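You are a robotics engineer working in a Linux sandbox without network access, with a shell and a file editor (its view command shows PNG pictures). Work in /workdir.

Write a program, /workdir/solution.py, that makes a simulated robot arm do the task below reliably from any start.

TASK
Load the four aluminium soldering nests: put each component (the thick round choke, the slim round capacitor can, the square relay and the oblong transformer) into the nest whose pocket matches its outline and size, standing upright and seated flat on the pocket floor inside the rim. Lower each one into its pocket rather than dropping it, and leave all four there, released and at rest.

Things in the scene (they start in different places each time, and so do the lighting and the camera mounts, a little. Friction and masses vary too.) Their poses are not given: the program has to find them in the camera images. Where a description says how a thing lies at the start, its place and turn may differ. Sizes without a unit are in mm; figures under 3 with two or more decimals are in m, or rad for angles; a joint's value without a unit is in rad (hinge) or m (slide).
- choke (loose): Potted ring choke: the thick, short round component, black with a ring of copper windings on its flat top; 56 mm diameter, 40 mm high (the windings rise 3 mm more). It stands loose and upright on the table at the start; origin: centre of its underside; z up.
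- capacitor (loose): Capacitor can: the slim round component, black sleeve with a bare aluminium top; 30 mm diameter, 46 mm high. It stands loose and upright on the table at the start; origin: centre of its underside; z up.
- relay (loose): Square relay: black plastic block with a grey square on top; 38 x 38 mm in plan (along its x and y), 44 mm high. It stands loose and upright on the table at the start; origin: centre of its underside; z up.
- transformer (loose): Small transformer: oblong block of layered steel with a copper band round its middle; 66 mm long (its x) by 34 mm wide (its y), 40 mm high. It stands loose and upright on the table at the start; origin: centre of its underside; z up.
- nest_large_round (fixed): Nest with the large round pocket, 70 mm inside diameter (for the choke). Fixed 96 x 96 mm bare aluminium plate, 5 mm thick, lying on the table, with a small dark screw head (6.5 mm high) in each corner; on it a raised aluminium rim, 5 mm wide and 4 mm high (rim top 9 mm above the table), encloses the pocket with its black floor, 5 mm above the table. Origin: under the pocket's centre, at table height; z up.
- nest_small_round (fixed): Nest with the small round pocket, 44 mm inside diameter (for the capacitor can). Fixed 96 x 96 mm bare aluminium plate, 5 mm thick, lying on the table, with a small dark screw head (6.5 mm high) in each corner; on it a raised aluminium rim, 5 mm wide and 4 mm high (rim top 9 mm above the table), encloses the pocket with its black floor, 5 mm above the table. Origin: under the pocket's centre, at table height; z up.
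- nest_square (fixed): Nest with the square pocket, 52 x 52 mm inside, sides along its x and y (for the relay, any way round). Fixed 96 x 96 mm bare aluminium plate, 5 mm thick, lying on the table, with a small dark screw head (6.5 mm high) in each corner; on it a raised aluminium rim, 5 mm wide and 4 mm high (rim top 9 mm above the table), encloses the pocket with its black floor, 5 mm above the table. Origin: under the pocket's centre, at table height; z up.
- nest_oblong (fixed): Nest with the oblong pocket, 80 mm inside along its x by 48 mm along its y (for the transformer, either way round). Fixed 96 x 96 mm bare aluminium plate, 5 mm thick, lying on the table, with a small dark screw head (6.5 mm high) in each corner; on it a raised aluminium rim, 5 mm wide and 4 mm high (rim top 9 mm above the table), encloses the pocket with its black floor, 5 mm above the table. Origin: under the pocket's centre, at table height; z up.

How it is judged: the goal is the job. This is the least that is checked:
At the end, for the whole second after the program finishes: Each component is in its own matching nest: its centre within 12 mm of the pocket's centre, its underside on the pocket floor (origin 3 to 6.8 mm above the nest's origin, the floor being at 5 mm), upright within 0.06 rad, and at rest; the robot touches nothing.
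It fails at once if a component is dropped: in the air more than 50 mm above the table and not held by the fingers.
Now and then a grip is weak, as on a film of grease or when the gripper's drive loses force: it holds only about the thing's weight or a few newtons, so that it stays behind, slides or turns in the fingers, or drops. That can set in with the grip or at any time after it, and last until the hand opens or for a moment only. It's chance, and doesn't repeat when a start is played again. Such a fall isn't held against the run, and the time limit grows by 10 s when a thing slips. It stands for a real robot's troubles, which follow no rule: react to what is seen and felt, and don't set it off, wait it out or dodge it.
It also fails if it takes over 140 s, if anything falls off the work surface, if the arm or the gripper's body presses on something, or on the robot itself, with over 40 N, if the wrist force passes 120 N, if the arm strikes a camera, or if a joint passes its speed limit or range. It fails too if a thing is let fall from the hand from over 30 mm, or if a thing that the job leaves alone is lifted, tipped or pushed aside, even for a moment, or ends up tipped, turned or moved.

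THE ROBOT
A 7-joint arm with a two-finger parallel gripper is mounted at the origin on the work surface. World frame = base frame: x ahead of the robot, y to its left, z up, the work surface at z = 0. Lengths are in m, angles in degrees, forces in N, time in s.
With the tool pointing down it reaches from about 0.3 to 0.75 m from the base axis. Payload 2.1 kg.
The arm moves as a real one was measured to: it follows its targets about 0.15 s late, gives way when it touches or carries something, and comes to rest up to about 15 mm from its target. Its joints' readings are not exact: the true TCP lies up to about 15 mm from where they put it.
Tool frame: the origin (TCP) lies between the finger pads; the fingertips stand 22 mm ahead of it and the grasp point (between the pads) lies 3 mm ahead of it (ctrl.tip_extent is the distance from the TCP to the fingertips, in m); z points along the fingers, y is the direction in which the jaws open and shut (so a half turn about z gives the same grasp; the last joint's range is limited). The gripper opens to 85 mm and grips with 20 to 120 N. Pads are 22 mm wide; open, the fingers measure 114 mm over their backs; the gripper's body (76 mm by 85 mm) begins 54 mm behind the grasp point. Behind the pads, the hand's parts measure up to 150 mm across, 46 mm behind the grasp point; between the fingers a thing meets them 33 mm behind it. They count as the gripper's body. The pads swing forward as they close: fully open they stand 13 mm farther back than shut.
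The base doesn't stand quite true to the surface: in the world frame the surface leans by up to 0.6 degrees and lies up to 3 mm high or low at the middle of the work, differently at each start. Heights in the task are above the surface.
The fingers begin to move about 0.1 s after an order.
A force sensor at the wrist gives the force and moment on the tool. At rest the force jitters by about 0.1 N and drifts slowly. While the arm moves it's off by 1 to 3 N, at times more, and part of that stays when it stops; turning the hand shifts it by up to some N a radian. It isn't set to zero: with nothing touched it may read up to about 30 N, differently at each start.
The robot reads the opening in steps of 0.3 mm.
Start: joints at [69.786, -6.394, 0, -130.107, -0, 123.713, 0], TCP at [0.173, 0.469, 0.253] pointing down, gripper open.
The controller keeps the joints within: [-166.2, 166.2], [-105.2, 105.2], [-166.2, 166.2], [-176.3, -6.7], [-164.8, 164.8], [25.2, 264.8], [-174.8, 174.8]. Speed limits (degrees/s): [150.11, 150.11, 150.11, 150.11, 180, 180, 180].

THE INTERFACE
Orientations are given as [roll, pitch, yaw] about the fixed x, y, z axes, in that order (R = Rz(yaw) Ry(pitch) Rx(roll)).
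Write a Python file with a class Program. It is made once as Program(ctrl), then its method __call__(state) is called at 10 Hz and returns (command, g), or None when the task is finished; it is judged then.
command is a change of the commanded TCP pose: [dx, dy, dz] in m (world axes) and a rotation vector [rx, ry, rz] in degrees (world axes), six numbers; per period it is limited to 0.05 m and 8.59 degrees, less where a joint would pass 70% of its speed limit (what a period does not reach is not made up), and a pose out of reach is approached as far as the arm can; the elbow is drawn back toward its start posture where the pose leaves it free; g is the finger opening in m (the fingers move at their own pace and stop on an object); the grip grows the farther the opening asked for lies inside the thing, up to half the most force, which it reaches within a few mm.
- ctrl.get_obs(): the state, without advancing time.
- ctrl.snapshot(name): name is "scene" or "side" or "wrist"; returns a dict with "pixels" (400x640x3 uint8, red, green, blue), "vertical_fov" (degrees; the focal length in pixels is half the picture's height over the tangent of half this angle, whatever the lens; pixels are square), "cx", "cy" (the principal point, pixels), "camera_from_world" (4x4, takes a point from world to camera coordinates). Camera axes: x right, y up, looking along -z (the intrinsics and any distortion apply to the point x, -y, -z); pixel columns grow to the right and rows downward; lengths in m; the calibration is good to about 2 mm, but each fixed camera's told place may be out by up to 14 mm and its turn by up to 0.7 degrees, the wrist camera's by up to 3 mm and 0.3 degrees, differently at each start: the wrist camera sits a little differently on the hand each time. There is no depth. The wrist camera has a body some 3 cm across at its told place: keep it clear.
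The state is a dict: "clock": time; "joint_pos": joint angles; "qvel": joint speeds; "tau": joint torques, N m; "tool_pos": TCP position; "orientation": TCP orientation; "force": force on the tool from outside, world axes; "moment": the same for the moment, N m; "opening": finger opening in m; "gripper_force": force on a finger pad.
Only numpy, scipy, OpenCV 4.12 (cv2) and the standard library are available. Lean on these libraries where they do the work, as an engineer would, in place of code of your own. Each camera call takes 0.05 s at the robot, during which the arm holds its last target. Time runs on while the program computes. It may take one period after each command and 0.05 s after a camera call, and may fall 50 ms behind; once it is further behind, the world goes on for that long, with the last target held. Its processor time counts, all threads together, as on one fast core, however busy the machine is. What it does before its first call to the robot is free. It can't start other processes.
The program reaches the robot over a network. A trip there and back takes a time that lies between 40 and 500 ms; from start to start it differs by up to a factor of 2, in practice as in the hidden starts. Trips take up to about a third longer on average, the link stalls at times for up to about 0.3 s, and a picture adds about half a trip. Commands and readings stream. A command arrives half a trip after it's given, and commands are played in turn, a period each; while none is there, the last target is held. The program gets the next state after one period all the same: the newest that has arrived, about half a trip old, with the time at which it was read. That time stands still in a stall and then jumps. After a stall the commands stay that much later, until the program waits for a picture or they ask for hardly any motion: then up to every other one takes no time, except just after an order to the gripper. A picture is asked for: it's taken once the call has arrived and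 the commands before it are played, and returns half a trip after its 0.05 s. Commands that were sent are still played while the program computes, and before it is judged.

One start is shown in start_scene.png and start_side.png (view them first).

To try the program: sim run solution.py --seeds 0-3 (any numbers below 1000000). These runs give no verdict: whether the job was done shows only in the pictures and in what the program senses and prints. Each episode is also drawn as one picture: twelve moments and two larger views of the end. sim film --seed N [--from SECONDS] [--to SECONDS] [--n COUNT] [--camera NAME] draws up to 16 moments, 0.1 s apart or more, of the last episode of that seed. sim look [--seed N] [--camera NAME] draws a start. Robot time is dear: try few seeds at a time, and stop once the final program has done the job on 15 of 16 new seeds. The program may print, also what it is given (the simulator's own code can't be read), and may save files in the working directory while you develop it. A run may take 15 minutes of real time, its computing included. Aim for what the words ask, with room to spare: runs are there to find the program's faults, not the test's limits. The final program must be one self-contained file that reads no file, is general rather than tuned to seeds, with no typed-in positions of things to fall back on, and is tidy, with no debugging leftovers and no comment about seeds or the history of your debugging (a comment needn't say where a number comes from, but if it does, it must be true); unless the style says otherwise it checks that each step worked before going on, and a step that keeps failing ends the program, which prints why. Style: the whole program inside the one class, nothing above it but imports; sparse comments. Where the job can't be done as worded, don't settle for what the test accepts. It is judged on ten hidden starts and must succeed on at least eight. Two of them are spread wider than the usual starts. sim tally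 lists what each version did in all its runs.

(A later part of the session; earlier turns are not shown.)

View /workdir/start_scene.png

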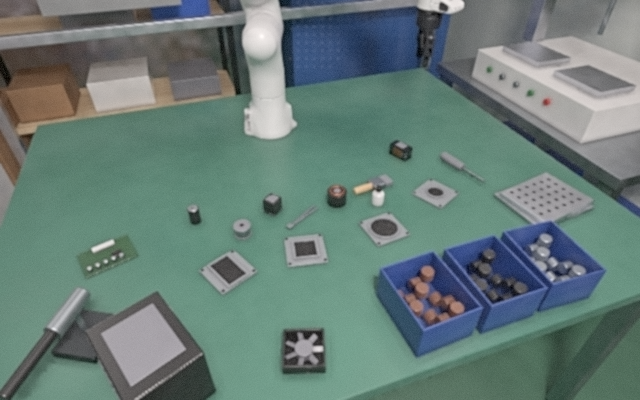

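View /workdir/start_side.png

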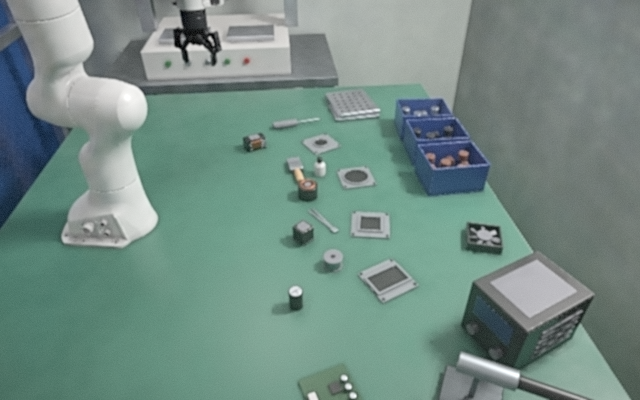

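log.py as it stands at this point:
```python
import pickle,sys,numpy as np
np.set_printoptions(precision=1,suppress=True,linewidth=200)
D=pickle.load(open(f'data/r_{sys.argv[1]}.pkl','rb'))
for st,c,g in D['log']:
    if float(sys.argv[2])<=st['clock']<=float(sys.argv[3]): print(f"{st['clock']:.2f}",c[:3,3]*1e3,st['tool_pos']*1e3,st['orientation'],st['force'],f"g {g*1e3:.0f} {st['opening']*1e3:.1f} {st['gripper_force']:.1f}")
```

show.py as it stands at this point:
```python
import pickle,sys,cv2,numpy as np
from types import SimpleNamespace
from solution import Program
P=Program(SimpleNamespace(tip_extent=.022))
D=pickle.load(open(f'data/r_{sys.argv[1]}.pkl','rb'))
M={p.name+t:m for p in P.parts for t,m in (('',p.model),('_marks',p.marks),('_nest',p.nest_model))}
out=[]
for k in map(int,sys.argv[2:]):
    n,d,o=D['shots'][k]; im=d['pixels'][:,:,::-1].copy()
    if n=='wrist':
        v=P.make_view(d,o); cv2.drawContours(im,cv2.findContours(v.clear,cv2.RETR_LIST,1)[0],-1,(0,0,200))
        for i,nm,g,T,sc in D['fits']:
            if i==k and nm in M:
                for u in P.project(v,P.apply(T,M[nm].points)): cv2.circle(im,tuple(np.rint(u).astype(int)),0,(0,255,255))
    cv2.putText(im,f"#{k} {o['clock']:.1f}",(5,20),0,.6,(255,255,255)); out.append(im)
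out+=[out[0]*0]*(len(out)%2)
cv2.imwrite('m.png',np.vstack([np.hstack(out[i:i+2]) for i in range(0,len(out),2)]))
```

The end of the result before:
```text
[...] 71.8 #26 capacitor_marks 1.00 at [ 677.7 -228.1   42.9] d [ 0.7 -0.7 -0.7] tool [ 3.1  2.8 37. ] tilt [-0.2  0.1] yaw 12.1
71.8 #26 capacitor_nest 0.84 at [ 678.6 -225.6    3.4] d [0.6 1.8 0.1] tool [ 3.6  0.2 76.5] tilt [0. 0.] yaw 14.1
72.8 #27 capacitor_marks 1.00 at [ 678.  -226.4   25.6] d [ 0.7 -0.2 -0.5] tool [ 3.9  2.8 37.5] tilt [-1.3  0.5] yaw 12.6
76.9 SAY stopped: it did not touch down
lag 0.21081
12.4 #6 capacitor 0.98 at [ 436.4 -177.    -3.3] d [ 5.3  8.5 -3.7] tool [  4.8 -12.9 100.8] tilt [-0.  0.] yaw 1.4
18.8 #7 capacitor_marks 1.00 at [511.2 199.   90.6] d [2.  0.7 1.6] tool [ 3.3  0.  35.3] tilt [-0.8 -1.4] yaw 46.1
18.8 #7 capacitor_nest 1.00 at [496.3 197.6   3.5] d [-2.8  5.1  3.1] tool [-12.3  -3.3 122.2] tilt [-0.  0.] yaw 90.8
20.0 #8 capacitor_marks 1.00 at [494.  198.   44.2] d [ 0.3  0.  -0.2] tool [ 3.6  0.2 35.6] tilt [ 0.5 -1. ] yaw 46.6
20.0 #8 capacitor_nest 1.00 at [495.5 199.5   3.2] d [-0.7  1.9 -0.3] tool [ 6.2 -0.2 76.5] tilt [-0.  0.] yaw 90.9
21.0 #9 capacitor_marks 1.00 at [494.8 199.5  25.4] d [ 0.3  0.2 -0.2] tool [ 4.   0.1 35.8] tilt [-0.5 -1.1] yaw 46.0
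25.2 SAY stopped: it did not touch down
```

```bash
cd /workdir; python3 log.py 4 20.5 26; python3 log.py 6 37.5 43|cut -c1-120 | awk 'NR%2'; python3 show.py 1 3 11 17 23 22 28; cp m.png m2.png; python3 show.py 4 1 2 3 4 5 10
```

View /workdir/m2.png

View /workdir/m.png

```text
20.53 [494.1 198.1  63.8] [490.2 197.9  69.5] [-179.7    0.3   21.4] [-6.1 -0.3 -2.1] g 18 29.5 21.8
20.63 [494.1 198.1  63.8] [489.8 198.7  63.2] [-179.7    0.2   21.3] [-6.3  0.5 -2.8] g 18 29.5 21.8
20.72 [494.1 198.1  63.8] [490.1 198.7  61.2] [-179.7    0.1   21.3] [-6.   0.2 -2.7] g 18 29.5 21.8
20.81 [494.2 198.1  62.8] [490.8 198.4  61.2] [-179.7    0.    21.2] [-6.1  0.1 -2.2] g 18 29.5 21.8
21.13 [494.2 198.1  60.4] [491.1 198.2  61.2] [-179.9   -0.    21.3] [-6.3  0.6 -2. ] g 18 29.5 21.8
21.23 [494.4 198.1  57. ] [491.1 198.2  61.2] [-179.9   -0.    21.3] [-6.2  0.5 -2. ] g 18 29.5 21.8
21.32 [494.5 198.1  53.3] [491.2 198.   61.1] [-179.9   -0.    21.3] [-6.   0.3 -2. ] g 18 29.5 21.8
21.44 [494.7 198.1  50. ] [491.3 197.7  61.1] [180.   -0.   21.3] [-6.   0.4 -2. ] g 18 29.5 21.8
21.52 [494.8 198.1  47.5] [491.3 197.5  60.7] [179.9  -0.   21.3] [-6.2  0.6 -1.7] g 18 29.5 21.8
21.64 [494.8 198.1  46.6] [491.1 197.4  57.7] [179.9   0.   21.3] [-5.9  0.5 -2. ] g 18 29.5 21.8
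21.74 [494.8 198.1  46.6] [490.8 197.3  53.6] [179.9   0.   21.3] [-6.3  0.7 -2.6] g 18 29.5 21.8
21.82 [494.8 198.1  46.6] [490.6 197.2  50.4] [179.9   0.1  21.3] [-6.   0.6 -2.4] g 18 29.5 21.8
21.94 [494.8 198.1  46.6] [490.5 197.1  46.7] [179.9   0.   21.2] [-6.1  0.4 -2.1] g 18 29.5 21.8
22.03 [494.8 198.1  46.6] [490.6 197.1  45.9] [179.8  -0.   21.3] [-5.5  0.9 -2.5] g 18 29.5 21.8
22.13 [494.8 198.1  45.8] [490.9 197.1  46. ] [179.8  -0.   21.3] [-5.9  0.5 -2.1] g 18 29.5 21.8
22.24 [494.8 198.1  44.4] [491. 197.  46.] [179.7  -0.1  21.3] [-5.7  0.6 -2.3] g 18 29.5 21.8
22.33 [494.8 198.1  43.6] [491.  196.9  45.9] [179.7  -0.1  21.3] [-5.7  0.5 -2.3] g 18 29.5 21.8
22.43 [494.8 198.1  43.6] [491.  196.8  45.9] [179.6  -0.1  21.3] [-5.6  0.8 -2.1] g 18 29.5 21.8
22.54 [494.8 198.1  43.6] [491.1 196.7  45.8] [179.6  -0.1  21.3] [-5.7  0.7 -2.2] g 18 29.5 21.8
22.63 [494.8 198.1  43.6] [491.  196.6  45.3] [179.6  -0.1  21.3] [-5.8  0.4 -2. ] g 18 29.5 21.8
22.73 [494.8 198.1  43.6] [491.  196.5  44.6] [179.5  -0.   21.3] [-5.8  0.5 -2.1] g 18 29.5 21.8
22.82 [494.8 198.1  42.8] [491.  196.4  44.1] [179.5  -0.1  21.3] [-6.1  0.4 -2.3] g 18 29.5 21.8
22.94 [494.8 198.1  41.4] [491.1 196.3  44.1] [179.5  -0.1  21.4] [-5.6  0.3 -2.4] g 18 29.5 21.8
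23.04 [494.8 198.1  40.6] [491.1 196.3  44. ] [179.4  -0.1  21.4] [-5.7  0.6 -2.1] g 18 29.5 21.8
23.14 [494.8 198.1  40.6] [491.2 196.2  44. ] [179.4  -0.1  21.4] [-5.8  0.4 -2.1] g 18 29.5 21.8
23.23 [494.8 198.1  40.6] [491.1 196.1  43.6] [179.4  -0.1  21.4] [-5.8  0.7 -1.7] g 18 29.5 21.8
23.34 [494.8 198.1  40.6] [491.  196.   42.4] [179.4  -0.1  21.4] [-5.8  0.4 -2.3] g 18 29.5 21.8
23.43 [494.8 198.1  40.6] [491.2 196.   41.6] [179.3  -0.1  21.4] [-6.1  0.4 -0.9] g 18 29.5 21.9
23.53 [494.8 198.1  39.8] [491.2 196.1  41.6] [179.3  -0.1  21.4] [-6.2  0.4 -1.2] g 18 29.5 21.8
23.63 [494.8 198.1  38.4] [491.3 196.1  41.6] [179.3  -0.1  21.4] [-6.   0.4 -1.3] g 18 29.5 21.8
23.74 [494.8 198.1  37.6] [491.3 196.1  41.5] [179.3  -0.1  21.4] [-6.2  0.4 -1.2] g 18 29.5 21.8
23.83 [494.8 198.1  37.6] [491.3 196.   41.6] [179.2  -0.1  21.5] [-6.   0.4 -0.9] g 18 29.5 21.8
23.92 [494.8 198.1  37.6] [491.4 196.   41.5] [179.2  -0.1  21.5] [-6.   0.4 -0.6] g 18 29.5 21.8
24.04 [494.8 198.1  37.6] [491.6 196.1  41.1] [179.2  -0.2  21.5] [-5.4  0.9  0.1] g 18 29.5 21.8
24.13 [494.8 198.1  37.6] [491.8 196.2  40.7] [179.2  -0.3  21.5] [-5.7  0.6 -0.1] g 18 29.5 21.8
24.24 [494.8 198.1  36.8] [491.9 196.2  40.5] [179.2  -0.3  21.4] [-5.9  0.7 -0.1] g 18 29.5 21.8
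24.33 [494.8 198.1  35.4] [491.9 196.2  40.5] [179.2  -0.3  21.4] [-6.   0.7 -0. ] g 18 29.5 21.8
24.44 [494.8 198.1  34.6] [491.9 196.2  40.5] [179.2  -0.3  21.4] [-5.9  0.6 -0.1] g 18 29.5 21.8
24.52 [494.8 198.1  34.6] [491.9 196.2  40.4] [179.2  -0.3  21.4] [-5.8  0.8 -0. ] g 18 29.5 21.8
24.62 [494.8 198.1  34.6] [492.  196.3  40.1] [179.2  -0.3  21.4] [-5.6  1.   0.2] g 18 29.5 21.8
24.74 [494.8 198.1  34.6] [492.1 196.4  39. ] [179.2  -0.4  21.3] [-5.3  0.9 -0. ] g 18 29.5 21.8
24.82 [494.8 198.1  34.6] [492.2 196.4  38.2] [179.2  -0.4  21.3] [-5.2  0.8  0.1] g 18 29.5 21.8
24.93 [494.8 198.1  33.8] [492.2 196.4  37.7] [179.2  -0.4  21.3] [-5.5  0.7 -0.1] g 18 29.5 21.8
25.03 [494.8 198.1  32.4] [492.2 196.4  37.7] [179.2  -0.4  21.3] [-5.6  0.8  0. ] g 18 29.5 21.8
25.13 [494.8 198.1  31.6] [492.2 196.4  37.7] [179.2  -0.4  21.3] [-5.4  0.9  0.1] g 18 29.5 21.8
25.23 [494.8 198.1  31.6] [492.2 196.4  37.7] [179.2  -0.4  21.3] [-5.4  0.9  0.2] g 18 29.5 21.8
25.33 [494.8 198.1  31.6] [492.2 196.4  37.3] [179.2  -0.4  21.2] [-5.3  0.7  0. ] g 18 29.5 21.8
25.43 [494.8 198.1  31.6] [492.2 196.4  36.3] [179.2  -0.4  21.2] [-6.9  0.4  7.9] g 18 29.5 25.4
25.54 [494.8 198.1  31.6] [492.4 196.6  36.4] [179.2  -0.5  21.2] [-5.7  0.6  2. ] g 18 29.5 20.3
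25.64 [494.8 198.1  31.6] [492.4 196.6  36.4] [179.2  -0.5  21.2] [-5.6  0.7  1.9] g 18 29.5 20.3
25.73 [494.8 198.1  31.6] [492.4 196.6  36.4] [179.2  -0.5  21.2] [-5.8  0.7  2. ] g 18 29.5 20.3
25.83 [494.8 198.1  31.6] [492.4 196.6  36.4] [179.2  -0.5  21.2] [-5.6  0.7  1.9] g 18 29.5 20.3
25.92 [494.8 198.1  31.6] [492.4 196.6  36.4] [179.2  -0.5  21.2] [-5.7  0.8  2.2] g 18 29.5 20.3
25.98 [494.8 198.1  31.6] [492.4 196.6  36.4] [179.2  -0.5  21.2] [-5.7  0.7  2.2] g 18 29.5 20.3
37.83 [602.3 185.7  67. ] [599.8 185.8  67.2] [-179.9   -0.    17.2] [-2.   5.7 -0. ] g 18 28.8 59.1
38.03 [602.8 185.9  60.1] [599.8 185.7  67.2] [-180.    -0.    17.2] [-2.1  5.7  0.1] g 18 28.8 59.1
38.23 [603.2 186.1  54.4] [599.7 185.4  66.9] [180.   -0.   17.2] [-2.   5.7  0.2] g 18 28.8 59.1
38.42 [603.2 186.2  53.4] [599.2 185.2  61.3] [179.9   0.1  17.2] [-1.8  5.4  0.2] g 18 28.8 59.1
38.63 [603.2 186.2  53.4] [599.1 185.1  53.5] [179.9   0.1  17.2] [-2.   5.6  0.1] g 18 28.8 59.1
38.83 [603.2 186.2  52.7] [599.4 185.1  52.3] [179.8  -0.   17.2] [-1.8  5.6  0.1] g 18 28.8 59.1
39.01 [603.2 186.2  50.4] [599.5 185.1  52.3] [179.8  -0.   17.2] [-2.   5.7  0.2] g 18 28.8 59.1
39.23 [603.2 186.2  50.4] [599.5 184.9  52.3] [179.7  -0.   17.2] [-1.8  5.8  0.1] g 18 28.8 59.1
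39.43 [603.2 186.2  50.4] [599.3 184.7  51. ] [179.7   0.   17.3] [-2.2  5.8 -0.2] g 18 28.8 59.1
39.62 [603.2 186.2  48.2] [599.4 184.7  50.4] [179.6   0.   17.3] [-2.2  5.5  0.2] g 18 28.8 59.1
39.82 [603.2 186.2  47.4] [599.5 184.6  50.4] [179.6  -0.   17.3] [-2.2  5.6  0.1] g 18 28.8 59.1
40.02 [603.2 186.2  47.4] [599.3 184.5  49.1] [179.6   0.   17.3] [-1.9  5.5  0.1] g 18 28.8 59.1
40.23 [603.2 186.2  46.7] [599.5 184.5  48. ] [179.6  -0.   17.3] [-2.1  5.7  1.3] g 18 28.8 59.3
40.40 [603.2 186.2  44.4] [599.5 184.5  48. ] [179.6  -0.   17.3] [-2.2  5.9  1.3] g 18 28.8 59.3
40.60 [603.2 186.2  44.4] [599.5 184.5  48. ] [179.5  -0.   17.3] [-2.1  6.1  1.5] g 18 28.8 59.3
40.75 [603.2 186.2  44.4] [599.7 184.6  47.4] [179.5  -0.1  17.3] [-1.8  6.1  0.2] g 18 28.8 59.3
41.03 [603.2 186.2  43.7] [599.8 184.7  44.3] [179.5  -0.2  17.3] [-1.9  5.8  0.2] g 18 28.8 59.3
41.23 [603.2 186.2  41.4] [599.8 184.7  44.3] [179.5  -0.2  17.3] [-1.6  6.   0.1] g 18 28.8 59.3
41.43 [603.2 186.2  41.4] [599.8 184.7  44.2] [179.5  -0.1  17.3] [-1.9  5.9  0.7] g 18 28.8 59.3
41.63 [603.2 186.2  41.4] [599.8 184.7  44.2] [179.5  -0.1  17.3] [-2.2  5.9  2.1] g 18 28.8 59.3
41.83 [603.2 186.2  39.2] [599.8 184.7  44.2] [179.5  -0.1  17.3] [-2.2  5.8  2.2] g 18 28.8 59.3
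42.03 [603.2 186.2  38.4] [599.8 184.7  44.2] [179.5  -0.1  17.3] [-2.1  5.9  2.4] g 18 28.8 59.3
42.23 [603.2 186.2  38.4] [599.7 184.7  44.1] [179.5  -0.1  17.3] [-2.7  5.8  4.4] g 18 28.8 59.4
42.43 [603.2 186.2  38.4] [599.7 184.7  44.1] [179.5  -0.1  17.3] [-2.7  5.7  4.9] g 18 28.8 59.5
42.62 [603.2 186.2  38.4] [599.7 184.7  44.1] [179.5  -0.1  17.3] [-2.8  5.8  4.9] g 18 28.8 59.5
42.82 [603.2 186.2  38.4] [599.7 184.7  44.1] [179.5  -0.1  17.3] [-2.6  5.7  4.9] g 18 28.8 59.5
```

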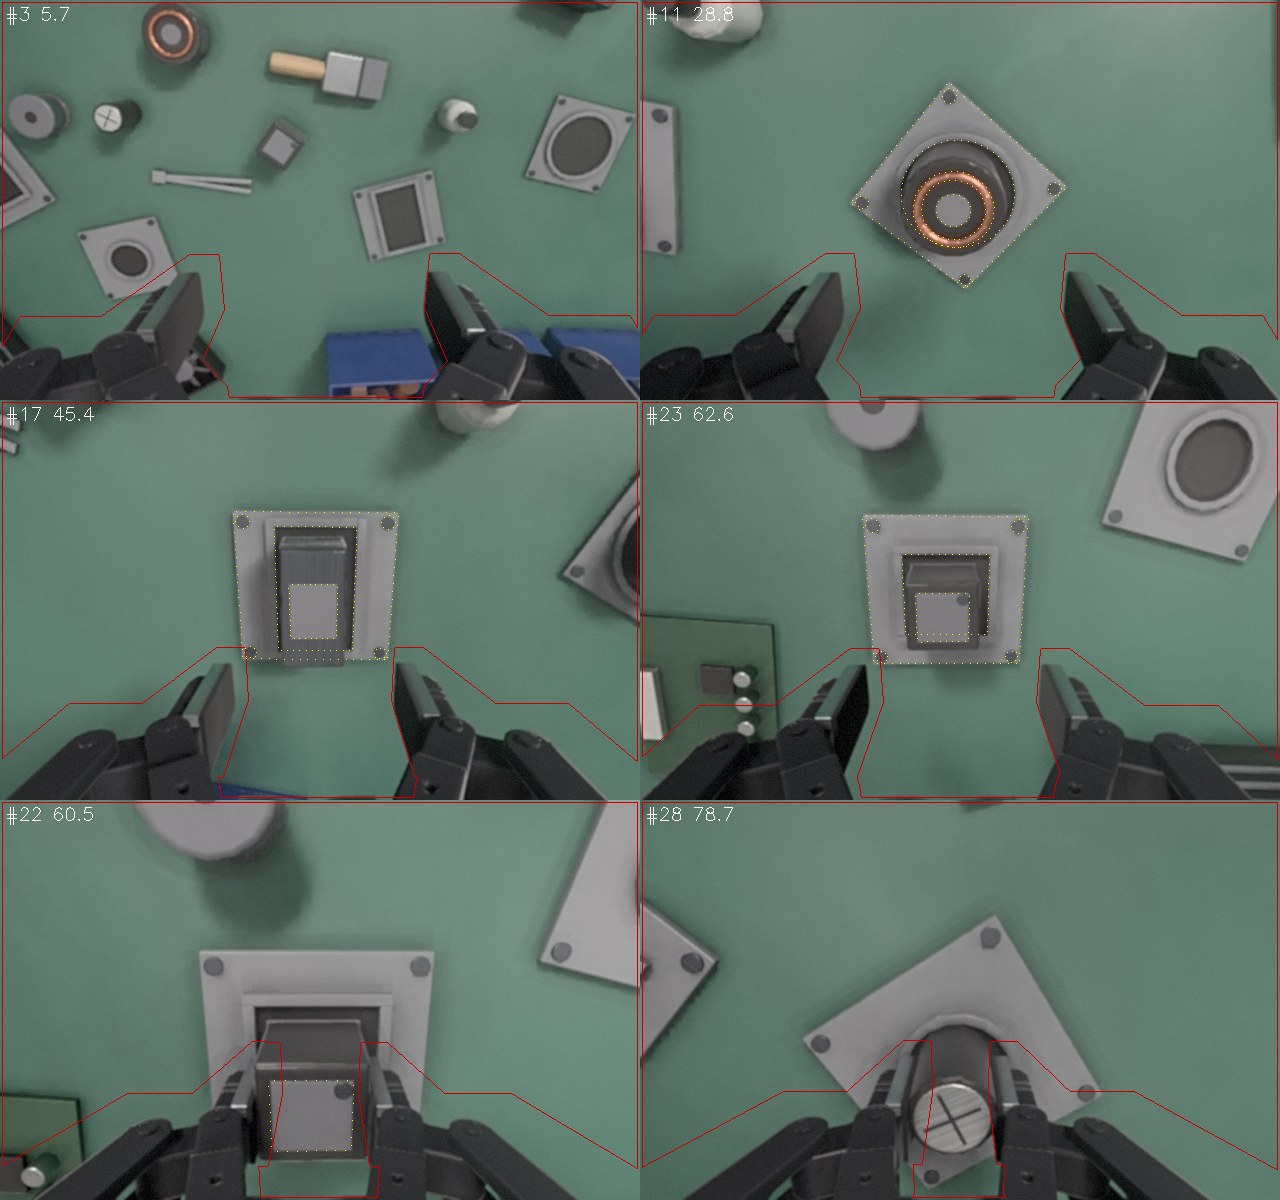

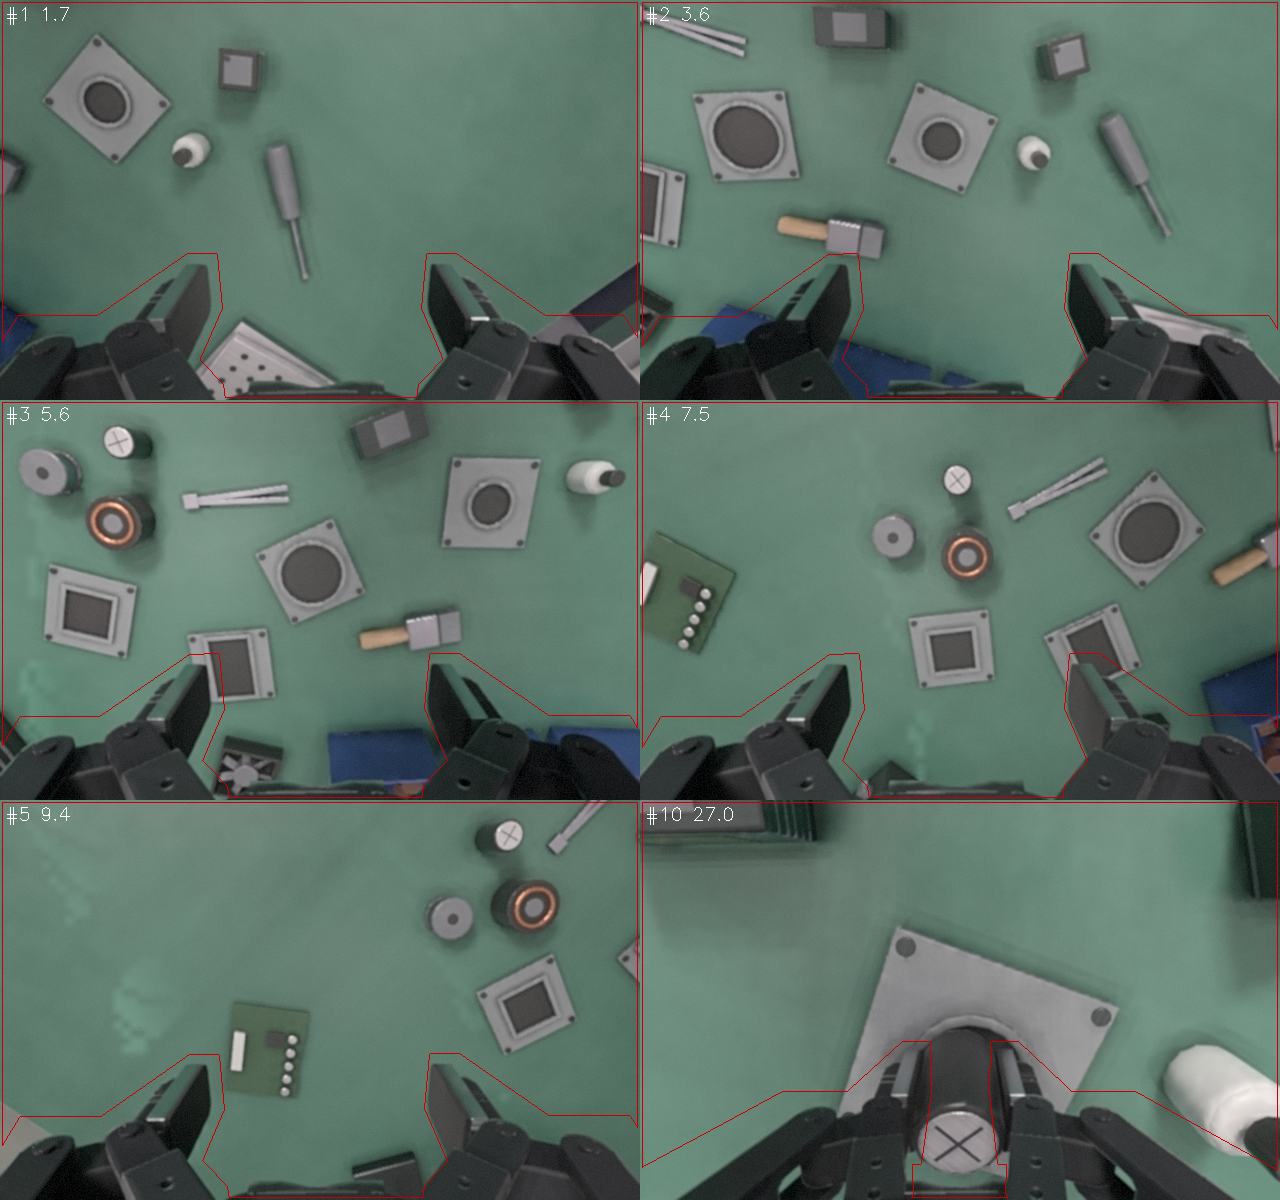

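```bash
cd /workdir; python3 - <<'E'
import pickle,cv2,numpy as np
out=[]
for s,ks in ((4,(9,10)),(6,(15,16)),(1,(27,28))):
    D=pickle.load(open(f'data/r_{s}.pkl','rb'))
    out.append(np.vstack([cv2.resize(D['shots'][k][1]['pixels'][160:400,200:440,::-1],None,fx=2,fy=2,interpolation=2) for k in ks]))
cv2.imwrite('m.png',np.hstack(out))
E
python3 log.py 1 72.5 78 | awk 'NR%2'; python3 log.py 4 14 19 | awk 'NR%2';  python3 log.py 1 66 69 | awk 'NR%2'; sim film --seed 4 --from 21 --to 27 --n 4 --camera side
```

View /workdir/m.png

```text
72.59 [ 677.  -221.8   65.1] [ 675.2 -222.    63. ] [179.8   0.  -18.7] [-1.5 -4.2 -2.8] g 18 28.8 59.1
73.04 [ 677.2 -221.6   59.3] [ 675.3 -222.2   63. ] [179.7   0.  -18.7] [-1.1 -4.3 -2.7] g 18 28.8 59.1
73.23 [ 677.4 -221.3   52.3] [ 675.3 -222.3   63. ] [179.8   0.  -18.7] [-1.2 -4.3 -2.7] g 18 28.8 59.1
73.43 [ 677.5 -221.2   48.9] [ 674.8 -221.9   60.3] [179.8   0.1 -18.7] [-1.3 -4.2 -2.1] g 18 28.8 59.1
73.64 [ 677.5 -221.2   48.9] [ 674.4 -221.4   51.6] [179.9   0.2 -18.6] [-1.6 -3.9 -2.9] g 18 28.8 59.1
73.84 [ 677.5 -221.2   48.9] [ 674.6 -221.4   47.7] [180.    0.1 -18.6] [-1.1 -4.3 -3.1] g 18 28.8 59.1
74.04 [ 677.5 -221.2   46.6] [ 674.8 -221.4   47.7] [180.    0.  -18.6] [-1.2 -4.4 -2.7] g 18 28.8 59.1
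74.23 [ 677.5 -221.2   45.9] [ 674.8 -221.4   47.7] [-180.     0.   -18.6] [-1.1 -4.3 -2.6] g 18 28.8 59.1
74.41 [ 677.5 -221.2   45.9] [ 674.8 -221.4   47.7] [180.    0.1 -18.6] [-1.1 -4.3 -2.6] g 18 28.8 59.1
74.63 [ 677.5 -221.2   45.9] [ 674.5 -221.3   46. ] [180.    0.1 -18.6] [-1.2 -4.3 -3. ] g 18 28.8 59.1
74.83 [ 677.5 -221.2   43.6] [ 674.6 -221.3   45.4] [180.    0.1 -18.6] [-1.2 -4.5 -2.5] g 18 28.8 59.1
75.04 [ 677.5 -221.2   42.9] [ 674.6 -221.3   45.4] [180.    0.1 -18.6] [-1.3 -4.3 -2.5] g 18 28.8 59.1
75.22 [ 677.5 -221.2   42.9] [ 674.5 -221.2   44.1] [-180.     0.1  -18.6] [-1.2 -4.3 -2.7] g 18 28.8 59.1
75.43 [ 677.5 -221.2   42.1] [ 674.6 -221.3   42.9] [-180.     0.1  -18.6] [-1.2 -4.1 -1.7] g 18 28.8 59.2
75.63 [ 677.5 -221.2   39.9] [ 674.6 -221.3   42.9] [-180.     0.   -18.6] [-1.2 -4.4 -1.6] g 18 28.8 59.2
75.84 [ 677.5 -221.2   39.9] [ 674.6 -221.3   42.9] [-180.     0.1  -18.6] [-1.2 -4.3 -0.7] g 18 28.8 59.2
76.03 [ 677.5 -221.2   39.9] [ 674.6 -221.3   42.7] [-180.     0.1  -18.6] [-1.3 -4.3  0.1] g 18 28.8 59.3
76.22 [ 677.5 -221.2   37.6] [ 674.6 -221.3   42.7] [-180.     0.1  -18.6] [-1.3 -4.4  0.2] g 18 28.8 59.3
76.44 [ 677.5 -221.2   36.9] [ 674.6 -221.3   42.7] [-180.     0.1  -18.6] [-1.4 -4.4  0.7] g 18 28.8 59.3
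76.62 [ 677.5 -221.2   36.9] [ 675.1 -221.3   40.9] [-180.    -0.1  -18.6] [-0.6 -4.4 -2.4] g 18 28.8 59.3
76.84 [ 677.5 -221.2   36.1] [ 675.5 -221.5   39. ] [-180.    -0.2  -18.6] [-1.5 -4.1  1.6] g 18 28.8 59.6
77.02 [ 677.5 -221.2   36.1] [ 675.5 -221.5   39. ] [-180.    -0.2  -18.6] [-1.5 -4.1  1.7] g 18 28.8 59.6
77.20 [ 677.5 -221.2   36.1] [ 675.5 -221.5   39. ] [-180.    -0.2  -18.6] [-1.5 -4.1  1.9] g 18 28.8 59.6
77.44 [ 677.5 -221.2   36.1] [ 675.4 -221.5   39. ] [-180.    -0.2  -18.6] [-1.4 -4.2  1.8] g 18 28.8 59.6
77.63 [ 677.5 -221.2   36.1] [ 675.4 -221.5   39. ] [-180.    -0.2  -18.6] [-1.5 -4.2  2. ] g 18 28.8 59.6
77.83 [ 677.5 -221.2   36.1] [ 675.4 -221.5   39. ] [-180.    -0.2  -18.6] [-1.5 -4.2  2. ] g 18 28.8 59.6
14.03 [ 439.6 -176.5   34.9] [ 435.3 -176.3   63.6] [-180.     0.1  -23.3] [-5.5  1.3 -0.9] g 60 60.0 0.0
14.25 [ 439.6 -176.5   33.2] [ 434.1 -175.8   45.1] [-180.     0.2  -23.3] [-5.1  0.6 -2.2] g 60 60.0 0.0
14.43 [ 439.6 -176.5   33.2] [ 433.5 -175.6   34.3] [180.    0.1 -23.4] [-5.1  0.6 -1.7] g 60 60.0 0.0
14.64 [ 439.6 -176.5   33.2] [ 434.8 -176.1   33.2] [-180.    -0.   -23.4] [-5.4  1.2 -1.4] g 60 60.0 0.0
14.85 [ 439.6 -176.5   33.2] [ 435.3 -176.3   33.5] [-180.    -0.1  -23.4] [-5.5  0.8 -1.5] g 18 60.0 0.0
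15.05 [ 439.6 -176.5   33.2] [ 435.4 -176.3   33.5] [-179.9   -0.1  -23.4] [-5.3  0.8 -1.8] g 18 48.1 0.0
15.25 [ 439.6 -176.5   33.2] [ 435.8 -176.4   33.8] [-179.9   -0.1  -23.4] [-5.4  1.  -2.2] g 18 28.8 59.1
15.44 [ 439.6 -176.5   53.4] [ 435.8 -176.4   33.8] [-179.9   -0.1  -23.4] [-5.4  1.1 -2.2] g 18 29.2 32.5
15.64 [ 439.6 -176.5   95.1] [ 436.1 -176.4   34. ] [-179.9   -0.2  -23.4] [-5.6  1.1 -2.3] g 18 29.5 21.8
15.85 [ 439.6 -176.5  129.7] [ 445.3 -179.9   49.6] [-179.8   -1.6  -23.4] [-5.6  0.5 -3.5] g 18 29.5 21.8
15.98 [ 441.4 -173.8  135.4] [ 449.8 -181.2   77.8] [-179.7   -2.   -23.4] [-5.6 -0.  -3.5] g 18 29.5 21.8
16.24 [ 453.8 -153.5  135.4] [ 447.6 -179.6  131.7] [-179.4   -2.1  -23.4] [-5.9  1.1 -0.2] g 18 29.5 21.8
16.44 [ 473.3 -116.   135.4] [ 445.4 -177.1  135.8] [-179.4   -1.8  -23.3] [-5.8  0.3 -2.3] g 18 29.5 21.8
16.64 [493.7 -64.4 135.4] [ 451.3 -159.8  134.6] [-179.4   -1.7  -21.1] [-4.7 -1.8 -2.7] g 18 29.5 21.8
16.85 [509.7  -3.5 135.4] [ 470.2 -119.5  136. ] [-179.3   -2.   -15.9] [-6.2  1.2 -1.6] g 18 29.5 21.8
17.04 [518.   60.4 135.4] [491.  -69.4 136.2] [-179.1   -2.2   -9.8] [-4.   1.4 -0.8] g 18 29.5 21.8
17.24 [518.5 119.6 135.4] [507.9  -7.3 135.8] [-178.7   -2.1   -2.5] [-4.5 -0.2 -2. ] g 18 29.5 21.8
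17.45 [514.2 166.2 135.4] [516.9  60.3 135.8] [-178.7   -2.     5.2] [-5.7 -0.4 -3.9] g 18 29.5 21.8
17.65 [509.9 192.8 135.4] [517.2 120.5 135.6] [-178.8   -1.9   12. ] [-4.8 -0.5 -1.9] g 18 29.5 21.8
17.85 [509.2 196.4 131.3] [512.8 167.9 135.3] [-178.9   -1.8   17.4] [-5.9  0.7 -2.2] g 18 29.5 21.8
18.04 [509.2 196.4 127.2] [508.7 194.9 134.9] [-179.    -1.7   20.7] [-6.1  1.  -1.4] g 18 29.5 21.8
18.24 [509.2 196.4 127.2] [507.3 200.6 132.8] [-179.1   -1.4   21.5] [-5.5  0.2 -2.3] g 18 29.5 21.8
18.44 [509.2 196.4 127.2] [506.4 196.7 126.1] [-179.2   -0.8   21.2] [-5.9  0.1 -2.3] g 18 29.5 21.8
18.92 [503.5 196.4 111.9] [507.8 197.1 125.7] [-179.5   -0.8   21.3] [-6.   0.3 -2.3] g 18 29.5 21.8
66.03 [ 502.7 -204.    67.8] [ 500.7 -202.    70.9] [-179.9    0.2  -51.7] [-1.5 -3.9 -1.9] g 60 60.0 0.0
66.22 [ 502.9 -204.    54.1] [ 500.7 -202.    70.9] [-180.     0.2  -51.7] [-1.5 -3.9 -1.9] g 60 60.0 0.0
66.43 [ 503.1 -204.1   40.4] [ 500.5 -202.2   69.3] [180.    0.2 -51.7] [-1.  -3.4 -1.2] g 60 60.0 0.0
66.63 [ 503.2 -204.2   34.2] [ 499.9 -201.7   55.9] [179.9   0.2 -52. ] [-1.7 -3.4 -1.6] g 60 60.0 0.0
66.83 [ 503.2 -204.2   34.2] [ 499.3 -201.4   40.1] [179.9   0.2 -52.2] [-2.1 -3.5 -2.3] g 60 60.0 0.0
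67.02 [ 503.2 -204.2   34.2] [ 499.4 -201.4   33.4] [180.    0.  -52.3] [-1.5 -3.7 -2.1] g 60 60.0 0.0
67.22 [ 503.2 -204.2   34.2] [ 499.9 -201.6   33.6] [-180.    -0.1  -52.3] [-1.4 -3.7 -1.8] g 18 60.0 0.0
67.43 [ 503.2 -204.2   34.2] [ 499.8 -201.7   33.6] [180.   -0.1 -52.3] [-1.5 -3.7 -1.8] g 18 55.3 0.0
67.62 [ 503.2 -204.2   34.2] [ 500.4 -201.8   34. ] [-180.    -0.2  -52.3] [-2.  -3.2 -2.4] g 18 28.8 59.3
67.83 [ 503.2 -204.2   54.4] [ 500.7 -202.2   34.3] [-180.    -0.2  -52.3] [-1.5 -3.5 -2.7] g 18 28.8 59.2
68.03 [ 503.2 -204.2   96.2] [ 500.7 -202.2   34.3] [180.   -0.2 -52.3] [-1.5 -3.6 -2.8] g 18 28.8 59.2
68.22 [ 503.2 -204.2  130.8] [ 506.4 -204.4   42.5] [-179.6   -1.1  -52.3] [-1.2 -4.2 -4.1] g 18 28.8 59.1
68.43 [ 509.5 -205.5  136.4] [ 513.9 -207.8   84.5] [-179.1   -2.1  -52.3] [-0.6 -3.  -3.8] g 18 28.8 59.1
68.63 [ 550.4 -213.4  136.4] [ 511.5 -207.3  128.9] [-179.3   -2.2  -52.3] [-1.3 -3.1 -0.9] g 18 28.8 59.1
68.83 [ 609.9 -222.9  136.4] [ 510.9 -206.   139. ] [-179.3   -2.2  -52.1] [-3.2 -3.9 -2.9] g 18 28.8 59.1
69.00 [ 663.8 -229.5  136.4] [ 533.8 -209.   141.2] [-179.1   -2.8  -47.9] [-2.9 -2.3 -3.3] g 18 28.8 59.2
picture: /workdir/pics/part_0_4.png
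```

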